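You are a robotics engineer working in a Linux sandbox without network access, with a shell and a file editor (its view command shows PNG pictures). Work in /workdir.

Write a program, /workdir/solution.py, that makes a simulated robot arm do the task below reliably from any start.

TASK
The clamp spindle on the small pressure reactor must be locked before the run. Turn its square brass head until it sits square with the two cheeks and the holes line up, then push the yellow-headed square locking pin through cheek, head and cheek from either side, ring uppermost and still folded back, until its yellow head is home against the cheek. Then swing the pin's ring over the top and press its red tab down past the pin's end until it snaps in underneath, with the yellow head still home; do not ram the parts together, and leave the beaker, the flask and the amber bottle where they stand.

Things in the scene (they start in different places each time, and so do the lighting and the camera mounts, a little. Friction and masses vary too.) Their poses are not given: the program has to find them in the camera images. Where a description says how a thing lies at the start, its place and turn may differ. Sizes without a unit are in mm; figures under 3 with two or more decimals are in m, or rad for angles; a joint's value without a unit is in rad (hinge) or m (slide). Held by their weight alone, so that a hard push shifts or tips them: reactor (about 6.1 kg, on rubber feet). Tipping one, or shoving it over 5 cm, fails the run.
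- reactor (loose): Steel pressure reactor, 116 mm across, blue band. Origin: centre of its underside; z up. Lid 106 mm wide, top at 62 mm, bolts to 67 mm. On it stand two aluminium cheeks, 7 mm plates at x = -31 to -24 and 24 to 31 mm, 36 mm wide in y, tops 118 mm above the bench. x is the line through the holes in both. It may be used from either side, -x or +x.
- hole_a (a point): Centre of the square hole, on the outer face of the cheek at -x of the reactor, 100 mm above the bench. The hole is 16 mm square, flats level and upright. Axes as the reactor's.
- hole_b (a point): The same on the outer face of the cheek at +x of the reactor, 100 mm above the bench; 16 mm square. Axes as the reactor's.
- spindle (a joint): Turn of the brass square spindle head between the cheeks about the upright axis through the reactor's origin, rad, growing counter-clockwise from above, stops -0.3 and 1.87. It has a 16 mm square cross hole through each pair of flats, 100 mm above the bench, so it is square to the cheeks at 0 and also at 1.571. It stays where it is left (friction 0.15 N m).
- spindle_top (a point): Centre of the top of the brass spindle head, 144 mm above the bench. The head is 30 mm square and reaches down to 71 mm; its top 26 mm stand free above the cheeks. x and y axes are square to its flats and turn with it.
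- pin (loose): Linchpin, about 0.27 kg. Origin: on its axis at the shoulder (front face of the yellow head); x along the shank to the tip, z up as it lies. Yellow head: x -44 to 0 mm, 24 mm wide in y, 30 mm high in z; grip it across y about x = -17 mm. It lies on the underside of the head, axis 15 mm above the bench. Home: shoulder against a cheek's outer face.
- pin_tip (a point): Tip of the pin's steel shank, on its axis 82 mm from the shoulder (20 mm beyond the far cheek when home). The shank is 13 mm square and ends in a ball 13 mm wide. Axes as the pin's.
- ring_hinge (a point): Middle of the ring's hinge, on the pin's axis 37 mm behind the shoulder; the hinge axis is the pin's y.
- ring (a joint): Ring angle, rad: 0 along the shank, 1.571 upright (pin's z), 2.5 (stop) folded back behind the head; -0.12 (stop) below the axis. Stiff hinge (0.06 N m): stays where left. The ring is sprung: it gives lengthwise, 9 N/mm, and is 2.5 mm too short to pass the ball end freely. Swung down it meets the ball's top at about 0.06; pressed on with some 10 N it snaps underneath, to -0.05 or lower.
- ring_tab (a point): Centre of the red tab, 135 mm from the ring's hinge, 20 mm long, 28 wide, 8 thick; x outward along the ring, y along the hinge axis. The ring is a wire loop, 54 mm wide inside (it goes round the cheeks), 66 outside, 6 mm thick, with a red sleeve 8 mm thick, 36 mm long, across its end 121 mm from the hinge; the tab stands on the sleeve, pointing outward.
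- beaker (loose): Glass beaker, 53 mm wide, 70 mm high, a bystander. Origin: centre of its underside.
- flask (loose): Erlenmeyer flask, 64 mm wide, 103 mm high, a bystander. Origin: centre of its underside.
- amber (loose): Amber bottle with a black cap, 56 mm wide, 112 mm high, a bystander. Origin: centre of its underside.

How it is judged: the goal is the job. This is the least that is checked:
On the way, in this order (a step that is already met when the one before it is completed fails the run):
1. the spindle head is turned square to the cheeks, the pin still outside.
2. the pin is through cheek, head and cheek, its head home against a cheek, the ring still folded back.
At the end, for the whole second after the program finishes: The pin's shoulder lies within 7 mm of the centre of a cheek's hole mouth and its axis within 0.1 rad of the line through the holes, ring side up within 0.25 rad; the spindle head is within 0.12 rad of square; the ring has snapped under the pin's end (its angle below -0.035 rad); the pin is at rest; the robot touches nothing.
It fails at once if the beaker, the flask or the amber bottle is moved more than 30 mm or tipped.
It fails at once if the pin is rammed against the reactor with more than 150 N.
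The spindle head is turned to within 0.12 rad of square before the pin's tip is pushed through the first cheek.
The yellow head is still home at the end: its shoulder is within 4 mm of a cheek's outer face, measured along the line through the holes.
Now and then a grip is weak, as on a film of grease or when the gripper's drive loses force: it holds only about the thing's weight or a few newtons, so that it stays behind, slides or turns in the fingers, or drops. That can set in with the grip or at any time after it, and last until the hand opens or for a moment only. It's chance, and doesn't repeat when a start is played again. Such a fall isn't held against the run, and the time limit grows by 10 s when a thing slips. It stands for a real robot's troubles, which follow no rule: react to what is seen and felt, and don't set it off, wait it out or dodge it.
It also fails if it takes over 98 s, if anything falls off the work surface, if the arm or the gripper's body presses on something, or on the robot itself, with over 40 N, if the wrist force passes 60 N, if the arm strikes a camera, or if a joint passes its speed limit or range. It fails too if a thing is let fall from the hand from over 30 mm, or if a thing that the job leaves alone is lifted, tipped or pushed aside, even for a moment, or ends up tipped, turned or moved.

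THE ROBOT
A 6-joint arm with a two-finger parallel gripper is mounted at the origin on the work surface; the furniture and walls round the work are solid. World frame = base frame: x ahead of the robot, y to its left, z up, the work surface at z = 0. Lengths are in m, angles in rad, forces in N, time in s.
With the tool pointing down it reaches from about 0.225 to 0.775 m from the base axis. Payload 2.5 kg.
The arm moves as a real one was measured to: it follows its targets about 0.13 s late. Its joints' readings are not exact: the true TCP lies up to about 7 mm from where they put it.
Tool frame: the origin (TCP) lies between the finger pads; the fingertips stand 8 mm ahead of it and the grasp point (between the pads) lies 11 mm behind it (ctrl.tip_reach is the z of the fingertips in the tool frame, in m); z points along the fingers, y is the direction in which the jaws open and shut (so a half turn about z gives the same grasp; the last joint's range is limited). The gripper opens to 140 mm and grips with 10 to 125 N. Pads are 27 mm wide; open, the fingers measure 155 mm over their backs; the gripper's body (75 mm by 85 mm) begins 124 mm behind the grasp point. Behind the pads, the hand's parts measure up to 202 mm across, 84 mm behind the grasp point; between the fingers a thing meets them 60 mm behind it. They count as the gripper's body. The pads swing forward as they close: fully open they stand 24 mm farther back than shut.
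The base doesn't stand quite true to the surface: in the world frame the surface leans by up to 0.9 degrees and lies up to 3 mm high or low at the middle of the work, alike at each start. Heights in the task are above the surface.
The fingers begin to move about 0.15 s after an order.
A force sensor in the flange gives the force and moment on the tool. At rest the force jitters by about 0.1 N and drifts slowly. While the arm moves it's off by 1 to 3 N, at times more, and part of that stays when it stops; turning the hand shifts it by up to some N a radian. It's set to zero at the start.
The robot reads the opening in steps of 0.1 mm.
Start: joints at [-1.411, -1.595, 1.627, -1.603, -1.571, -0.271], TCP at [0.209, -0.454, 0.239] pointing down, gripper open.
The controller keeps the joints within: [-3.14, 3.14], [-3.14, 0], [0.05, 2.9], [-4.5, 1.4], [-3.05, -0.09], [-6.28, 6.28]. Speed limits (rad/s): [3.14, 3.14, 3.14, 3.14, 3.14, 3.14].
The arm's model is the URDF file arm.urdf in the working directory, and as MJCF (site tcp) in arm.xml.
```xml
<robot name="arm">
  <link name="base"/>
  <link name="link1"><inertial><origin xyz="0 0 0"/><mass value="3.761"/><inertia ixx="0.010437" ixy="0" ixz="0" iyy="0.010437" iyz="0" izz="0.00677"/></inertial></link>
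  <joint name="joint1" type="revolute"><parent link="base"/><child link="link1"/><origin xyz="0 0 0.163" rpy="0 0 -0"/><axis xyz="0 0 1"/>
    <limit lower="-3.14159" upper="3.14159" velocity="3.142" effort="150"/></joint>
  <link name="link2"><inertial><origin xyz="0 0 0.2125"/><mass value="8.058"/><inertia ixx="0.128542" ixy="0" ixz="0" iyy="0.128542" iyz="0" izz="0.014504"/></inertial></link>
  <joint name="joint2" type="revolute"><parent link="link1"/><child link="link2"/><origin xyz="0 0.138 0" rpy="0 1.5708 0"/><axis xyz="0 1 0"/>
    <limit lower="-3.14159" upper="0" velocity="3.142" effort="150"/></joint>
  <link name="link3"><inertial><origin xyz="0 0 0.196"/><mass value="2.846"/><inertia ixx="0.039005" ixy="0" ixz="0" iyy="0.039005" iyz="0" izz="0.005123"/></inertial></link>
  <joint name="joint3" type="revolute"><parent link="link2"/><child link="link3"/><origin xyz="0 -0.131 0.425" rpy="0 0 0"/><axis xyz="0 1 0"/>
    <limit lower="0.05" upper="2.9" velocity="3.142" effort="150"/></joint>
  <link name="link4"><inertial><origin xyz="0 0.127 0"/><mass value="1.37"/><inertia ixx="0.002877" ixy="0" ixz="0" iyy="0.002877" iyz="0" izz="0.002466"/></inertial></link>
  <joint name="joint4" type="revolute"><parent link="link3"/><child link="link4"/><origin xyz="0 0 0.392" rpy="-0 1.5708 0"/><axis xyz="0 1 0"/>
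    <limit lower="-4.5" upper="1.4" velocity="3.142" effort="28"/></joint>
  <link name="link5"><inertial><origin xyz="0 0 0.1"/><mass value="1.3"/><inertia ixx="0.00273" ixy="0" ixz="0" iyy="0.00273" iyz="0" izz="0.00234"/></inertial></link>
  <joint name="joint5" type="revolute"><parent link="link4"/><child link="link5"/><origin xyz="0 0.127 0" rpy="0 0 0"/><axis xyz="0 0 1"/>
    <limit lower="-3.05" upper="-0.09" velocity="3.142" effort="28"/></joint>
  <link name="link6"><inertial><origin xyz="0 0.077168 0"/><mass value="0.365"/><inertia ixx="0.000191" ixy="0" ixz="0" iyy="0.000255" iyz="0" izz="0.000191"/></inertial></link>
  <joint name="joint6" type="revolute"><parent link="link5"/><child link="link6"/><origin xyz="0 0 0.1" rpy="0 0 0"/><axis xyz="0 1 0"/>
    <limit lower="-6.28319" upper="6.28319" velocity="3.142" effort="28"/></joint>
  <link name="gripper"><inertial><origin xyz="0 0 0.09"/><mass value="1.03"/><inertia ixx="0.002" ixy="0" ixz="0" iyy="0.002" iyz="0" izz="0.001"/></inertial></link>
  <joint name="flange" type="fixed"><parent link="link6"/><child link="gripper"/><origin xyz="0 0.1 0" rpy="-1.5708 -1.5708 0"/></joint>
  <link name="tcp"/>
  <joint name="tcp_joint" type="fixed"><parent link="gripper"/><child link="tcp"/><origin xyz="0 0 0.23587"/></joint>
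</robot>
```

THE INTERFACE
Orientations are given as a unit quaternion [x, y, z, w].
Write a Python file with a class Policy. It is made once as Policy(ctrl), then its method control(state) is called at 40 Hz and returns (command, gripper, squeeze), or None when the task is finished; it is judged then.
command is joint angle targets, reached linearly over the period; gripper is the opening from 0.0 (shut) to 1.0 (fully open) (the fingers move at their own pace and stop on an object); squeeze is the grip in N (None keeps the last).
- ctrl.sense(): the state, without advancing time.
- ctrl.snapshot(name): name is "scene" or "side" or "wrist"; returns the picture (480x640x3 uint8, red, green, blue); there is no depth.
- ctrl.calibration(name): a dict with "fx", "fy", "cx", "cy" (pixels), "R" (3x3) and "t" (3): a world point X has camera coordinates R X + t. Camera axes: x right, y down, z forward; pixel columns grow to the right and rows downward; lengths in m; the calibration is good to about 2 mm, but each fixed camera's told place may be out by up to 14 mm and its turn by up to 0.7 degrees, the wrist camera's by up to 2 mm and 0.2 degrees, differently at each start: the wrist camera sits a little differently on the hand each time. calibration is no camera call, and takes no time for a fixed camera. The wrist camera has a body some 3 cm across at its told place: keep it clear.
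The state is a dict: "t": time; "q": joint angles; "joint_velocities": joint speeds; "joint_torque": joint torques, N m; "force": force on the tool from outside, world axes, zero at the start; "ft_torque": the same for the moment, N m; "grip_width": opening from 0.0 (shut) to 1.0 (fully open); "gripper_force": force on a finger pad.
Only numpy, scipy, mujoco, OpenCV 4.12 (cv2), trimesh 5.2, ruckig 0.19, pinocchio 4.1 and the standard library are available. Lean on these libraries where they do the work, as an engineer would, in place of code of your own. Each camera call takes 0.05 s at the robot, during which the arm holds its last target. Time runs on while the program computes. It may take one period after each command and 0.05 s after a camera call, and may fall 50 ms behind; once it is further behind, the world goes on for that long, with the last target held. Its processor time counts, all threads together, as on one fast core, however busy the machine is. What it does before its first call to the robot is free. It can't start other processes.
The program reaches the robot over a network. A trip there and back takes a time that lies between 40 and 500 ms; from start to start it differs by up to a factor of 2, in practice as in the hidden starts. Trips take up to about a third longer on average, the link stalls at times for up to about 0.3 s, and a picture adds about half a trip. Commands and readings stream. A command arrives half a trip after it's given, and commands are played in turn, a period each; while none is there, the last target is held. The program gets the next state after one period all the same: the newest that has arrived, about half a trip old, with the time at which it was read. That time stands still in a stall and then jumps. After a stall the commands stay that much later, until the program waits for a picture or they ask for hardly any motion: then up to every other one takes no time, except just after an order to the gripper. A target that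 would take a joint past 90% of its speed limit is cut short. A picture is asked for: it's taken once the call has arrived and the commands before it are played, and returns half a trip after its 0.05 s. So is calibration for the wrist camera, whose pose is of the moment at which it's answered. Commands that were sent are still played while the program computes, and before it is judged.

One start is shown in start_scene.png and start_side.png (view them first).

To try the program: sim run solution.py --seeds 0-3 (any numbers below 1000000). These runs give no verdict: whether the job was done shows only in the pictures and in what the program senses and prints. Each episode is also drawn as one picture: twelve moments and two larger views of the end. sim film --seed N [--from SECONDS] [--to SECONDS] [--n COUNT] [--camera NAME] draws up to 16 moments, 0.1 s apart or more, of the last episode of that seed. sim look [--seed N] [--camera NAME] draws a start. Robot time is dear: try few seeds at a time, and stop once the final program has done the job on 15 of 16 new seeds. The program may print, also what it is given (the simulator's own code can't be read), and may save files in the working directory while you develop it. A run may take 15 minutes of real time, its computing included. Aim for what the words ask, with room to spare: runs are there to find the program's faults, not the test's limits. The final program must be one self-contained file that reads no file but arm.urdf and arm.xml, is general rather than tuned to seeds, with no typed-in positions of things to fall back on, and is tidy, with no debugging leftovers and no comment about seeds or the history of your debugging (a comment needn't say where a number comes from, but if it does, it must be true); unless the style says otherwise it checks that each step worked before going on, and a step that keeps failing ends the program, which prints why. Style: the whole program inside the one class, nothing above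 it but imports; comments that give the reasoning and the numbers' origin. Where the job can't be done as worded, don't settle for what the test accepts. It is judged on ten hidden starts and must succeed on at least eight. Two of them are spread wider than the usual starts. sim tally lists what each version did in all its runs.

```bash
cd /workdir; ls -la; cat arm.xml; sim --help; nproc; python --version
```

View /workdir/start_scene.png

View /workdir/start_side.png

```text
total 860
drwxr-xr-x  3 agent agent   4096 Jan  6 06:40 .
drwxr-xr-x 23 root  root    4096 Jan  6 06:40 ..
-rw-r--r--  1 agent agent   2854 Jan  1  1970 arm.urdf
-rw-r--r--  1 agent agent   1910 Jan  1  1970 arm.xml
drwxr-xr-x  2 agent agent   4096 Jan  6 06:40 pics
-rw-r--r--  1 agent agent 473790 Jan  1  1970 start_scene.png
-rw-r--r--  1 agent agent 384097 Jan  1  1970 start_side.png
<mujoco model="arm">
  <compiler angle="radian" eulerseq="XYZ"/>
  <worldbody>
    <body name="link1" pos="0 0 0.163" euler="0 0 -0">
      <joint name="joint1" axis="0 0 1" range="-3.14159 3.14159" armature="2.92"/>
      <inertial pos="0 0 0" mass="3.761" fullinertia="0.010437 0.010437 0.00677 0 0 0"/>
      <body name="link2" pos="0 0.138 0" euler="0 1.5708 0">
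        <joint name="joint2" axis="0 1 0" range="-3.14159 0" armature="2.93"/>
        <inertial pos="0 0 0.2125" mass="8.058" fullinertia="0.128542 0.128542 0.014504 0 0 0"/>
        <body name="link3" pos="0 -0.131 0.425" euler="0 0 0">
          <joint name="joint3" axis="0 1 0" range="0.05 2.9" armature="2.59"/>
          <inertial pos="0 0 0.196" mass="2.846" fullinertia="0.039005 0.039005 0.005123 0 0 0"/>
          <body name="link4" pos="0 0 0.392" euler="-0 1.5708 0">
            <joint name="joint4" axis="0 1 0" range="-4.5 1.4" armature="0.304"/>
            <inertial pos="0 0.127 0" mass="1.37" fullinertia="0.002877 0.002877 0.002466 0 0 0"/>
            <body name="link5" pos="0 0.127 0" euler="0 0 0">
              <joint name="joint5" axis="0 0 1" range="-3.05 -0.09" armature="0.299"/>
              <inertial pos="0 0 0.1" mass="1.3" fullinertia="0.00273 0.00273 0.00234 0 0 0"/>
              <body name="link6" pos="0 0 0.1" euler="0 0 0">
                <joint name="joint6" axis="0 1 0" range="-6.28319 6.28319" armature="0.292"/>
                <inertial pos="0 0.077168 0" mass="0.365" fullinertia="0.000191 0.000255 0.000191 0 0 0"/>
                <body name="gripper" pos="0 0.1 0" euler="-1.5708 -1.5708 0">
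                  <inertial pos="0 0 0.090" mass="1.03" diaginertia="0.002 0.002 0.001"/>
                  <site name="tcp" pos="0 0 0.23587"/>
                </body>
              </body>
            </body>
          </body>
        </body>
      </body>
    </body>
  </worldbody>
</mujoco>usage: sim [-h] {run,look,film,tally} ...

positional arguments:
  {run,look,film,tally}

options:
  -h, --help            show this help message and exit
4
Python 3.13.15
```

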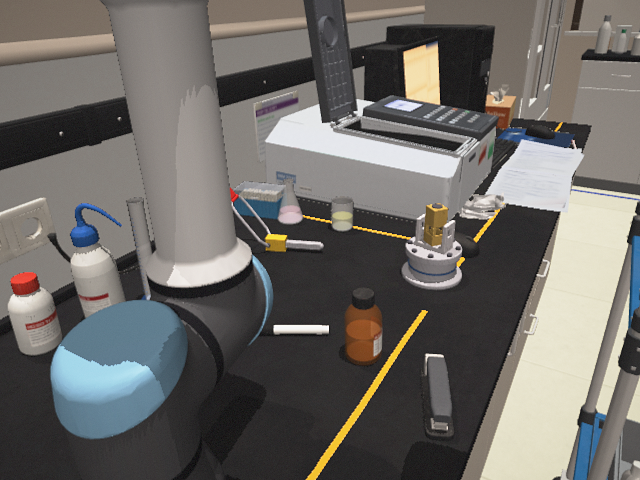

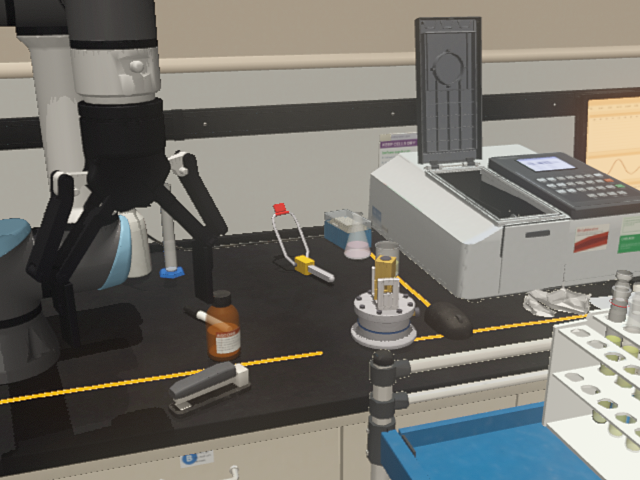

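```bash
cd /workdir; for c in run look film tally; do sim $c --help; done; ls pics; for s in 0 1 2 3 4 5; do sim look --seed $s; done; ls pics
```

```text
usage: sim run [-h] [--seeds SEEDS] [--film] program

positional arguments:
  program

options:
  -h, --help     show this help message and exit
  --seeds SEEDS
  --film
usage: sim look [-h] [--seed SEED] [--camera CAMERA]

options:
  -h, --help       show this help message and exit
  --seed SEED
  --camera CAMERA
usage: sim film [-h] [--seed SEED] [--from START] [--to STOP] [--n N]
                [--camera CAMERA]

options:
  -h, --help       show this help message and exit
  --seed SEED
  --from START
  --to STOP
  --n N
  --camera CAMERA
usage: sim tally [-h] [program]

positional arguments:
  program

options:
  -h, --help  show this help message and exit
picture: /workdir/pics/look_1.png
picture: /workdir/pics/look_2.png
picture: /workdir/pics/look_3.png
picture: /workdir/pics/look_4.png
picture: /workdir/pics/look_5.png
picture: /workdir/pics/look_6.png
look_1.png
look_2.png
look_3.png
look_4.png
look_5.png
look_6.png
```

```bash
cd /workdir; python -c "
import cv2,numpy as np
ims=[cv2.imread(f'pics/look_{i}.png') for i in range(1,7)]
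print([i.shape for i in ims])
cv2.imwrite('m.png',np.vstack([np.hstack(ims[:3]),np.hstack(ims[3:])]))"
```

View /workdir/m.png

```text
[(480, 640, 3), (480, 640, 3), (480, 640, 3), (480, 640, 3), (480, 640, 3), (480, 640, 3)]
```

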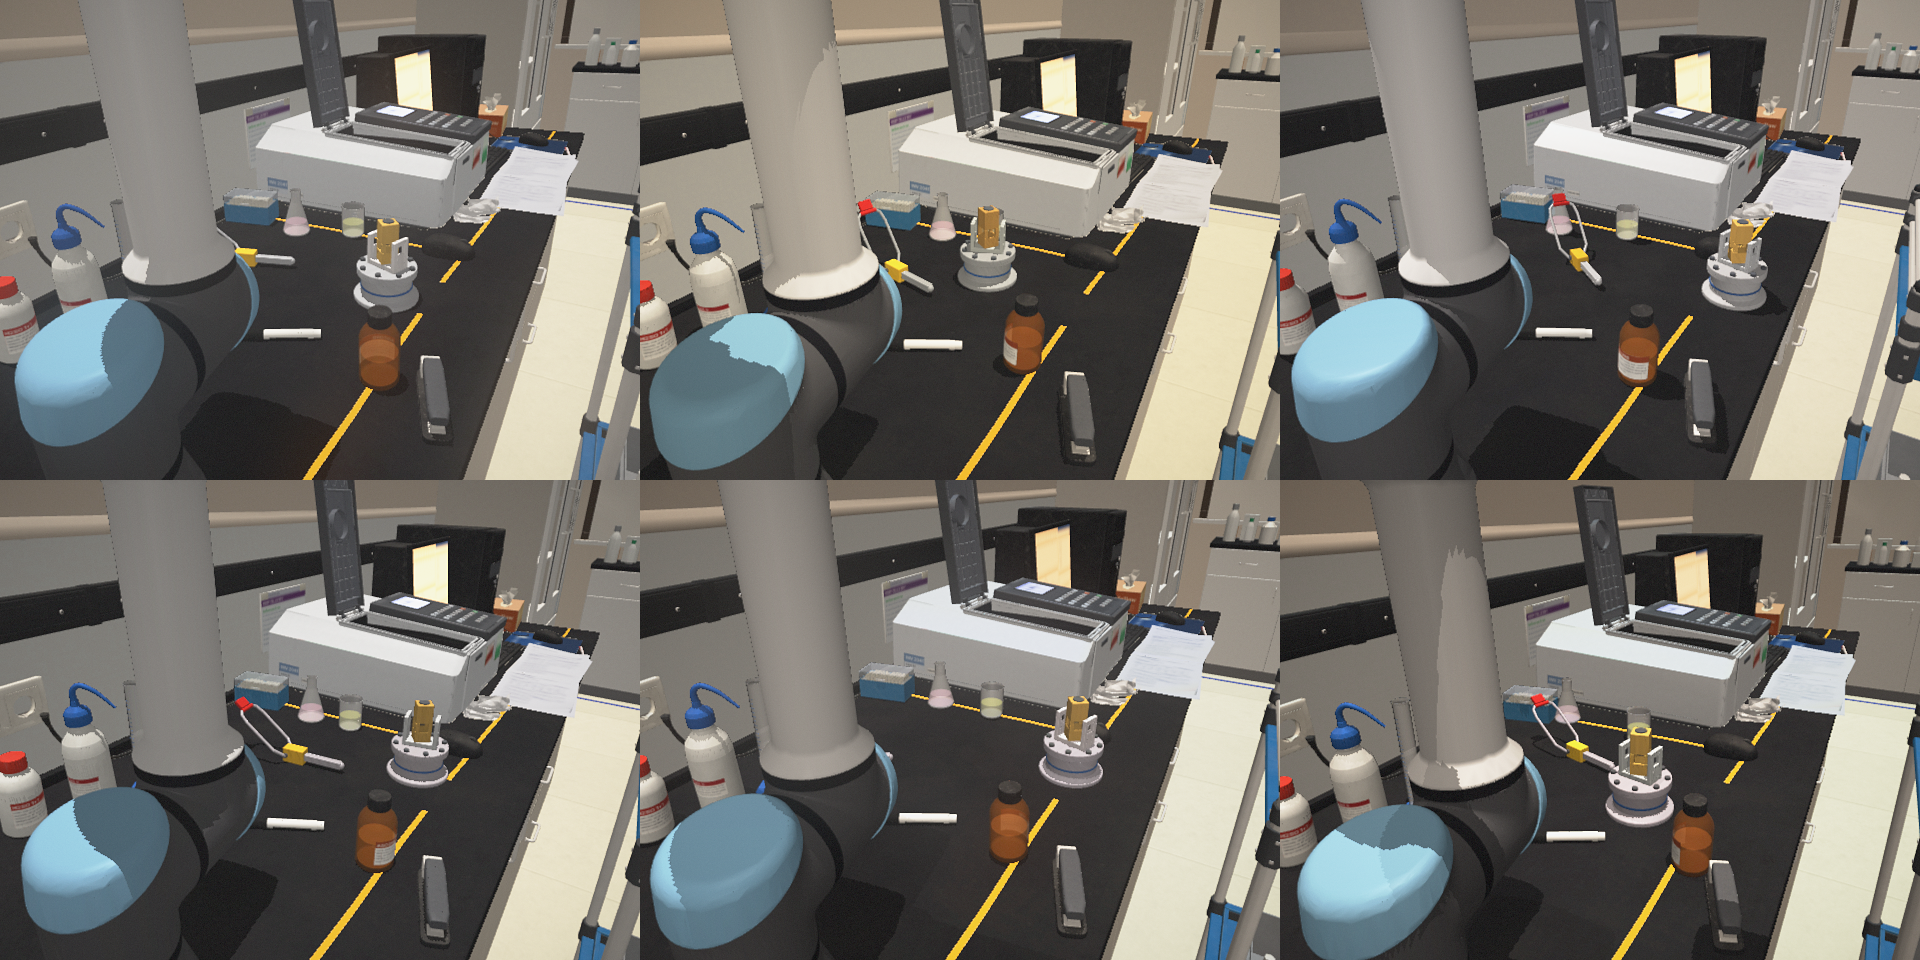

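```bash
cd /workdir; for s in 0 1 2 3 4 5 6 7; do sim look --seed $s --camera side; done; sim look --seed 0 --camera wrist; python -c "
import cv2,numpy as np
ims=[cv2.imread(f'pics/look_{i}.png') for i in range(7,16)]
cv2.imwrite('m.png',np.vstack([np.hstack(ims[:3]),np.hstack(ims[3:6]),np.hstack(ims[6:])]))"
```

View /workdir/m.png

```text
picture: /workdir/pics/look_7.png
picture: /workdir/pics/look_8.png
picture: /workdir/pics/look_9.png
picture: /workdir/pics/look_10.png
picture: /workdir/pics/look_11.png
picture: /workdir/pics/look_12.png
picture: /workdir/pics/look_13.png
picture: /workdir/pics/look_14.png
picture: /workdir/pics/look_15.png
```

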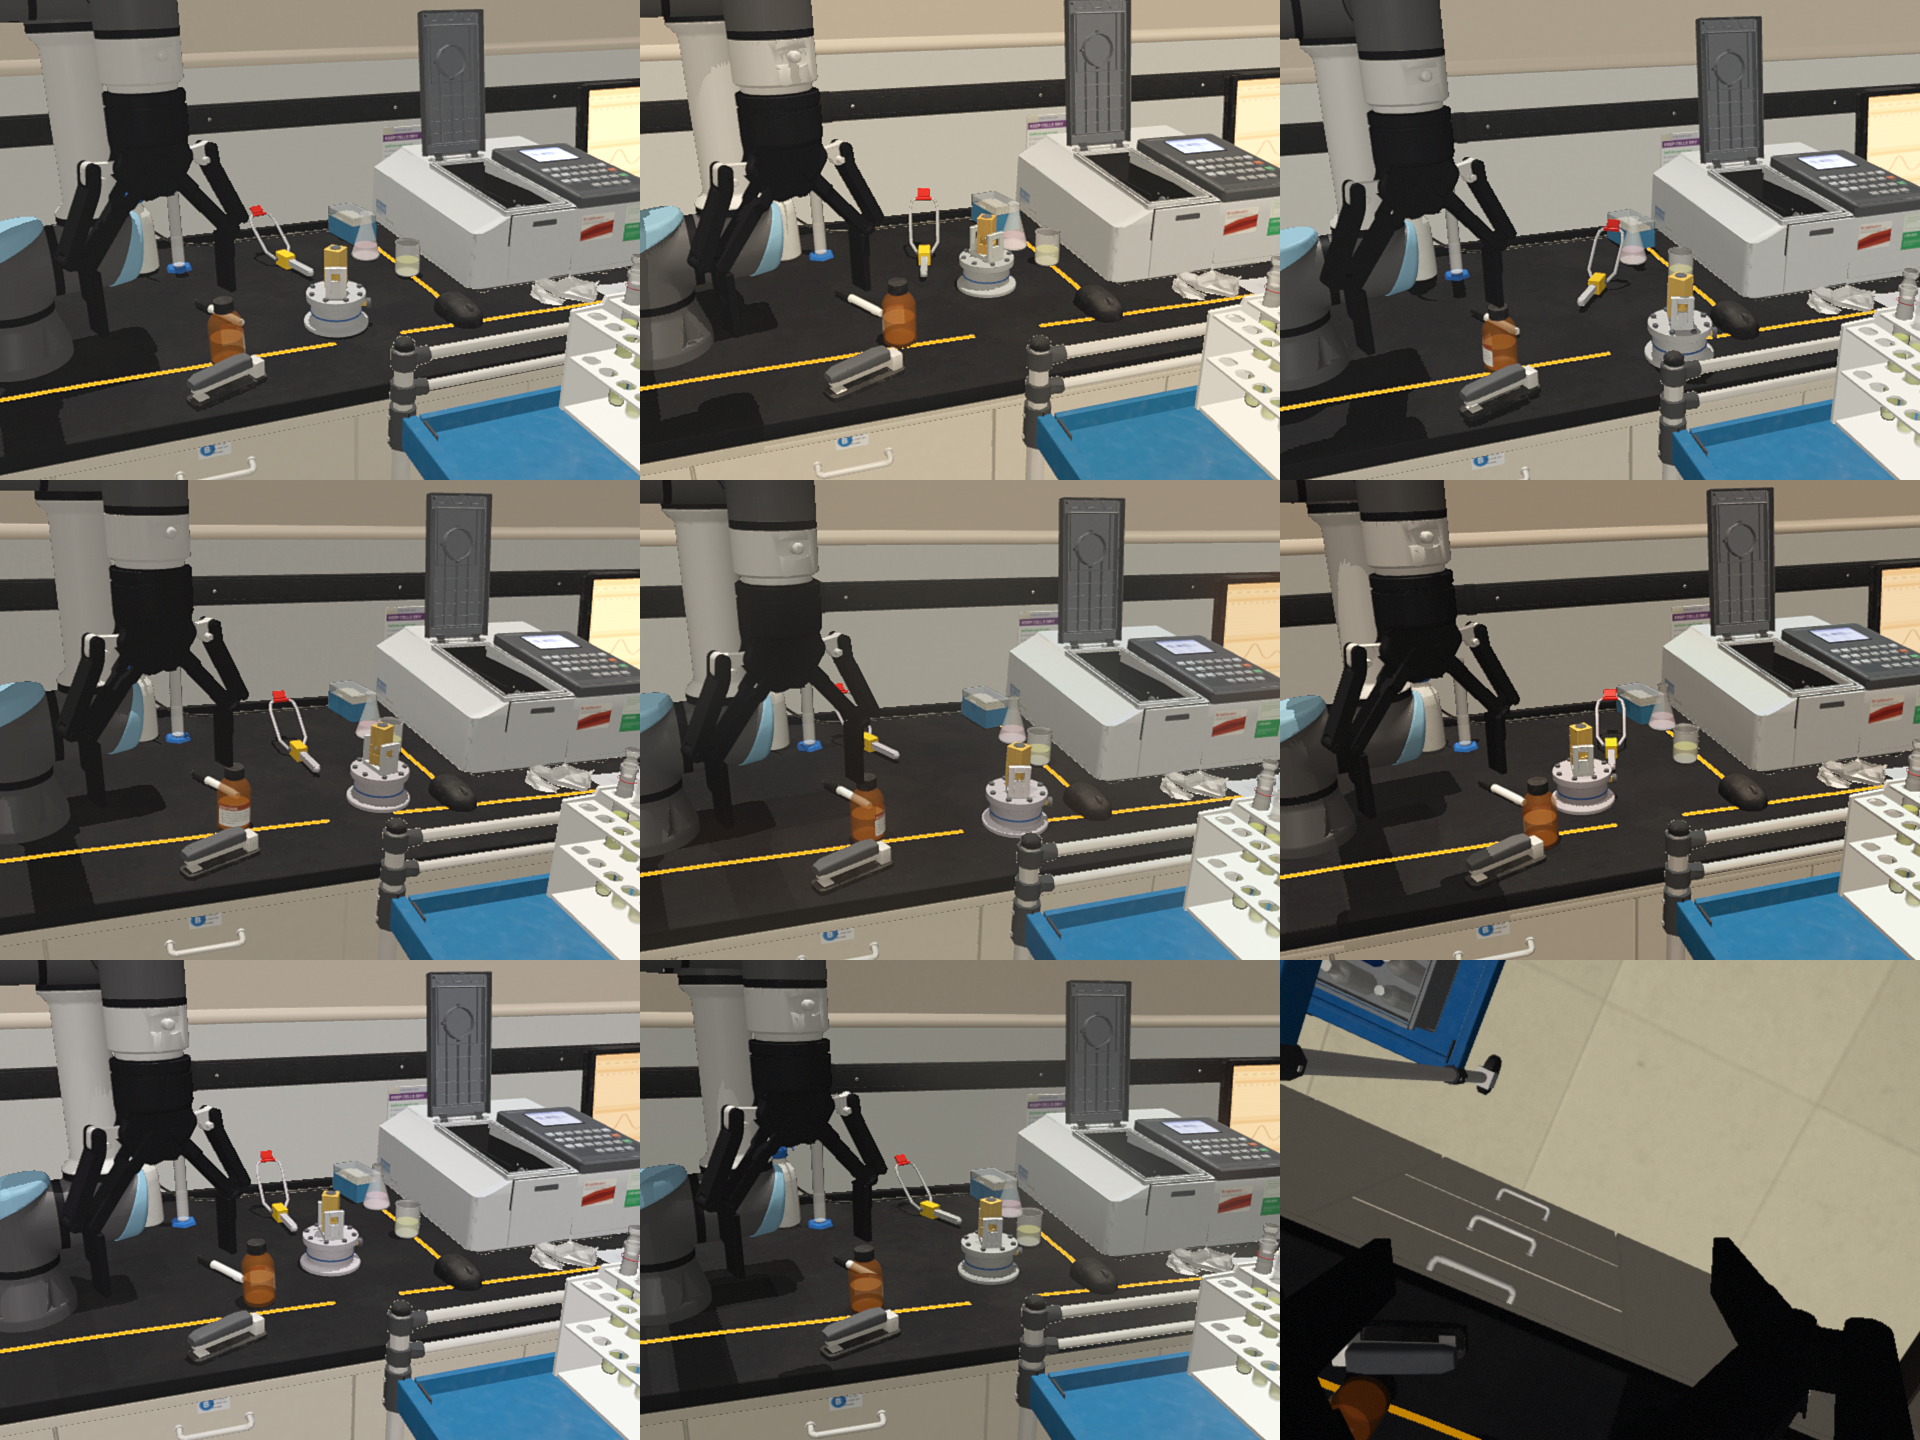

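```bash
cd /workdir; mkdir -p dev; cat > dev/p0.py <<'E'
import numpy as np, mujoco, cv2, time
class Policy:
    def __init__(s,ctrl):
        s.c=ctrl; np.set_printoptions(precision=4,suppress=True)
        print([a for a in dir(ctrl) if not a.startswith('_')], ctrl.tip_reach)
        m=mujoco.MjModel.from_xml_path('arm.xml'); d=mujoco.MjData(m)
        st=ctrl.sense(); print(st)
        d.qpos[:]=st['q']; mujoco.mj_kinematics(m,d)
        p=d.site_xpos[0].copy(); R=d.site_xmat[0].reshape(3,3).copy(); print(p,R)
        for n in ['scene','side','wrist']:
            c=ctrl.calibration(n); print(n,c); Rc=np.array(c['R']); C=-Rc.T@np.array(c['t']); print('pos',C, ctrl.sense()['t'])
        print('in tool',R.T@(C-p),R.T@Rc.T)
        s.q=st['q']; s.n=0
    def control(s,st):
        s.n+=1; print(st['t'],st['force'],st['grip_width'])
        if s.n==5: s.c.snapshot('wrist'); print('snap',s.c.sense()['t'])
        if s.n>12: return None
        return s.q,1.0,None
E
sim run dev/p0.py --seeds 0
```

```text
seed 0: ran (1.95 s)
  peaks (forces smoothed over 0.04 s; joint_speed as a share of its limit): {'wrist_N': 0.03, 'joint_speed': 0.0}
  printed:
    ['IKError', 'calibration', 'sense', 'snapshot', 'tip_reach'] 0.008
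    {'t': 0.0, 'q': array([-1.4113, -1.5945,  1.6272, -1.6035, -1.5708, -0.2713]), 'joint_velocities': array([ 0.0002, -0.0005, -0.0012, -0.0001, -0.0009, -0.0002]), 'joint_torque': array([ -0.0262, -22.0418, -23.7072,  -2.7117,   0.0013,   0.0249]), 'force': array([0., 0., 0.]), 'ft_torque': array([-0.    , -0.0006,  0.0003]), 'gripper_force': 0.0, 'grip_width': 1.0003499999999999}
    [ 0.2088 -0.4543  0.2392] [[ 0.4176 -0.9086 -0.    ]
     [-0.9086 -0.4176  0.    ]
     [-0.      0.     -1.    ]]
    scene {'fx': 501.7985230405177, 'fy': 501.7985230405177, 'cx': 320.2658424362268, 'cy': 229.80646244466632, 'R': array([[ 0.4852, -0.8729, -0.0513],
           [-0.372 , -0.153 , -0.9155],
           [ 0.7913,  0.4633, -0.399 ]]), 't': array([-0.1882,  0.3061,  0.5152])}
    pos [-0.2025 -0.3561  0.4761] 0.0
    side {'fx': 679.2273292379747, 'fy': 679.2273292379747, 'cx': 315.7576099285233, 'cy': 240.34268260116912, 'R': array([[ 0.953 , -0.3003, -0.0403],
           [-0.1335, -0.2968, -0.9456],
           [ 0.2719,  0.9065, -0.3229]]), 't': array([-0.4771,  0.1962,  1.1264])}
    pos [ 0.1745 -1.1061  0.53  ] 0.0
    wrist {'fx': 479.8479754044216, 'fy': 479.8479754044216, 'cx': 319.70209964279536, 'cy': 237.71264682687516, 'R': array([[-0.9087, -0.4175,  0.0007],
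           [-0.4061,  0.8844,  0.23  ],
           [-0.0967,  0.2087, -0.9732]]), 't': array([-0.0215,  0.4559,  0.5757])}
    pos [ 0.2213 -0.5323  0.4554] 0.05
    in tool [ 0.0761  0.0212 -0.2162] [[-0.0001 -0.9732 -0.23  ]
     [ 1.     -0.0003  0.0007]
     [-0.0007 -0.23    0.9732]]
    0.05 [-0.0515 -0.0401  0.0056] 1.0003499999999999
    0.075 [-0.0289 -0.0046 -0.1611] 1.0003499999999999
    0.0917 [-0.1337 -0.1285  0.1541] 1.0003499999999999
    0.1167 [ 0.1604 -0.0149 -0.0357] 1.0003499999999999
    0.1417 [0.1963 0.1035 0.007 ] 1.0003499999999999
    snap 0.375
    0.4 [0.05   0.0304 0.0765] 1.0003499999999999
    0.425 [-0.0988 -0.0905 -0.0008] 1.0003499999999999
    0.4417 [-0.3443 -0.1077  0.0143] 1.0003499999999999
    0.4667 [-0.1706 -0.0501  0.089 ] 1.0003499999999999
    0.4917 [-0.1012  0.0405 -0.1389] 1.0003499999999999
    0.5167 [ 0.1838 -0.2221 -0.0686] 1.0003499999999999
    0.5333 [-0.1532  0.1028  0.0692] 1.0003499999999999
    0.575 [ 0.0135 -0.0437 -0.2373] 1.0003499999999999
seed 0 drawn, picture: /workdir/pics/film_1_0.png
1 run
```

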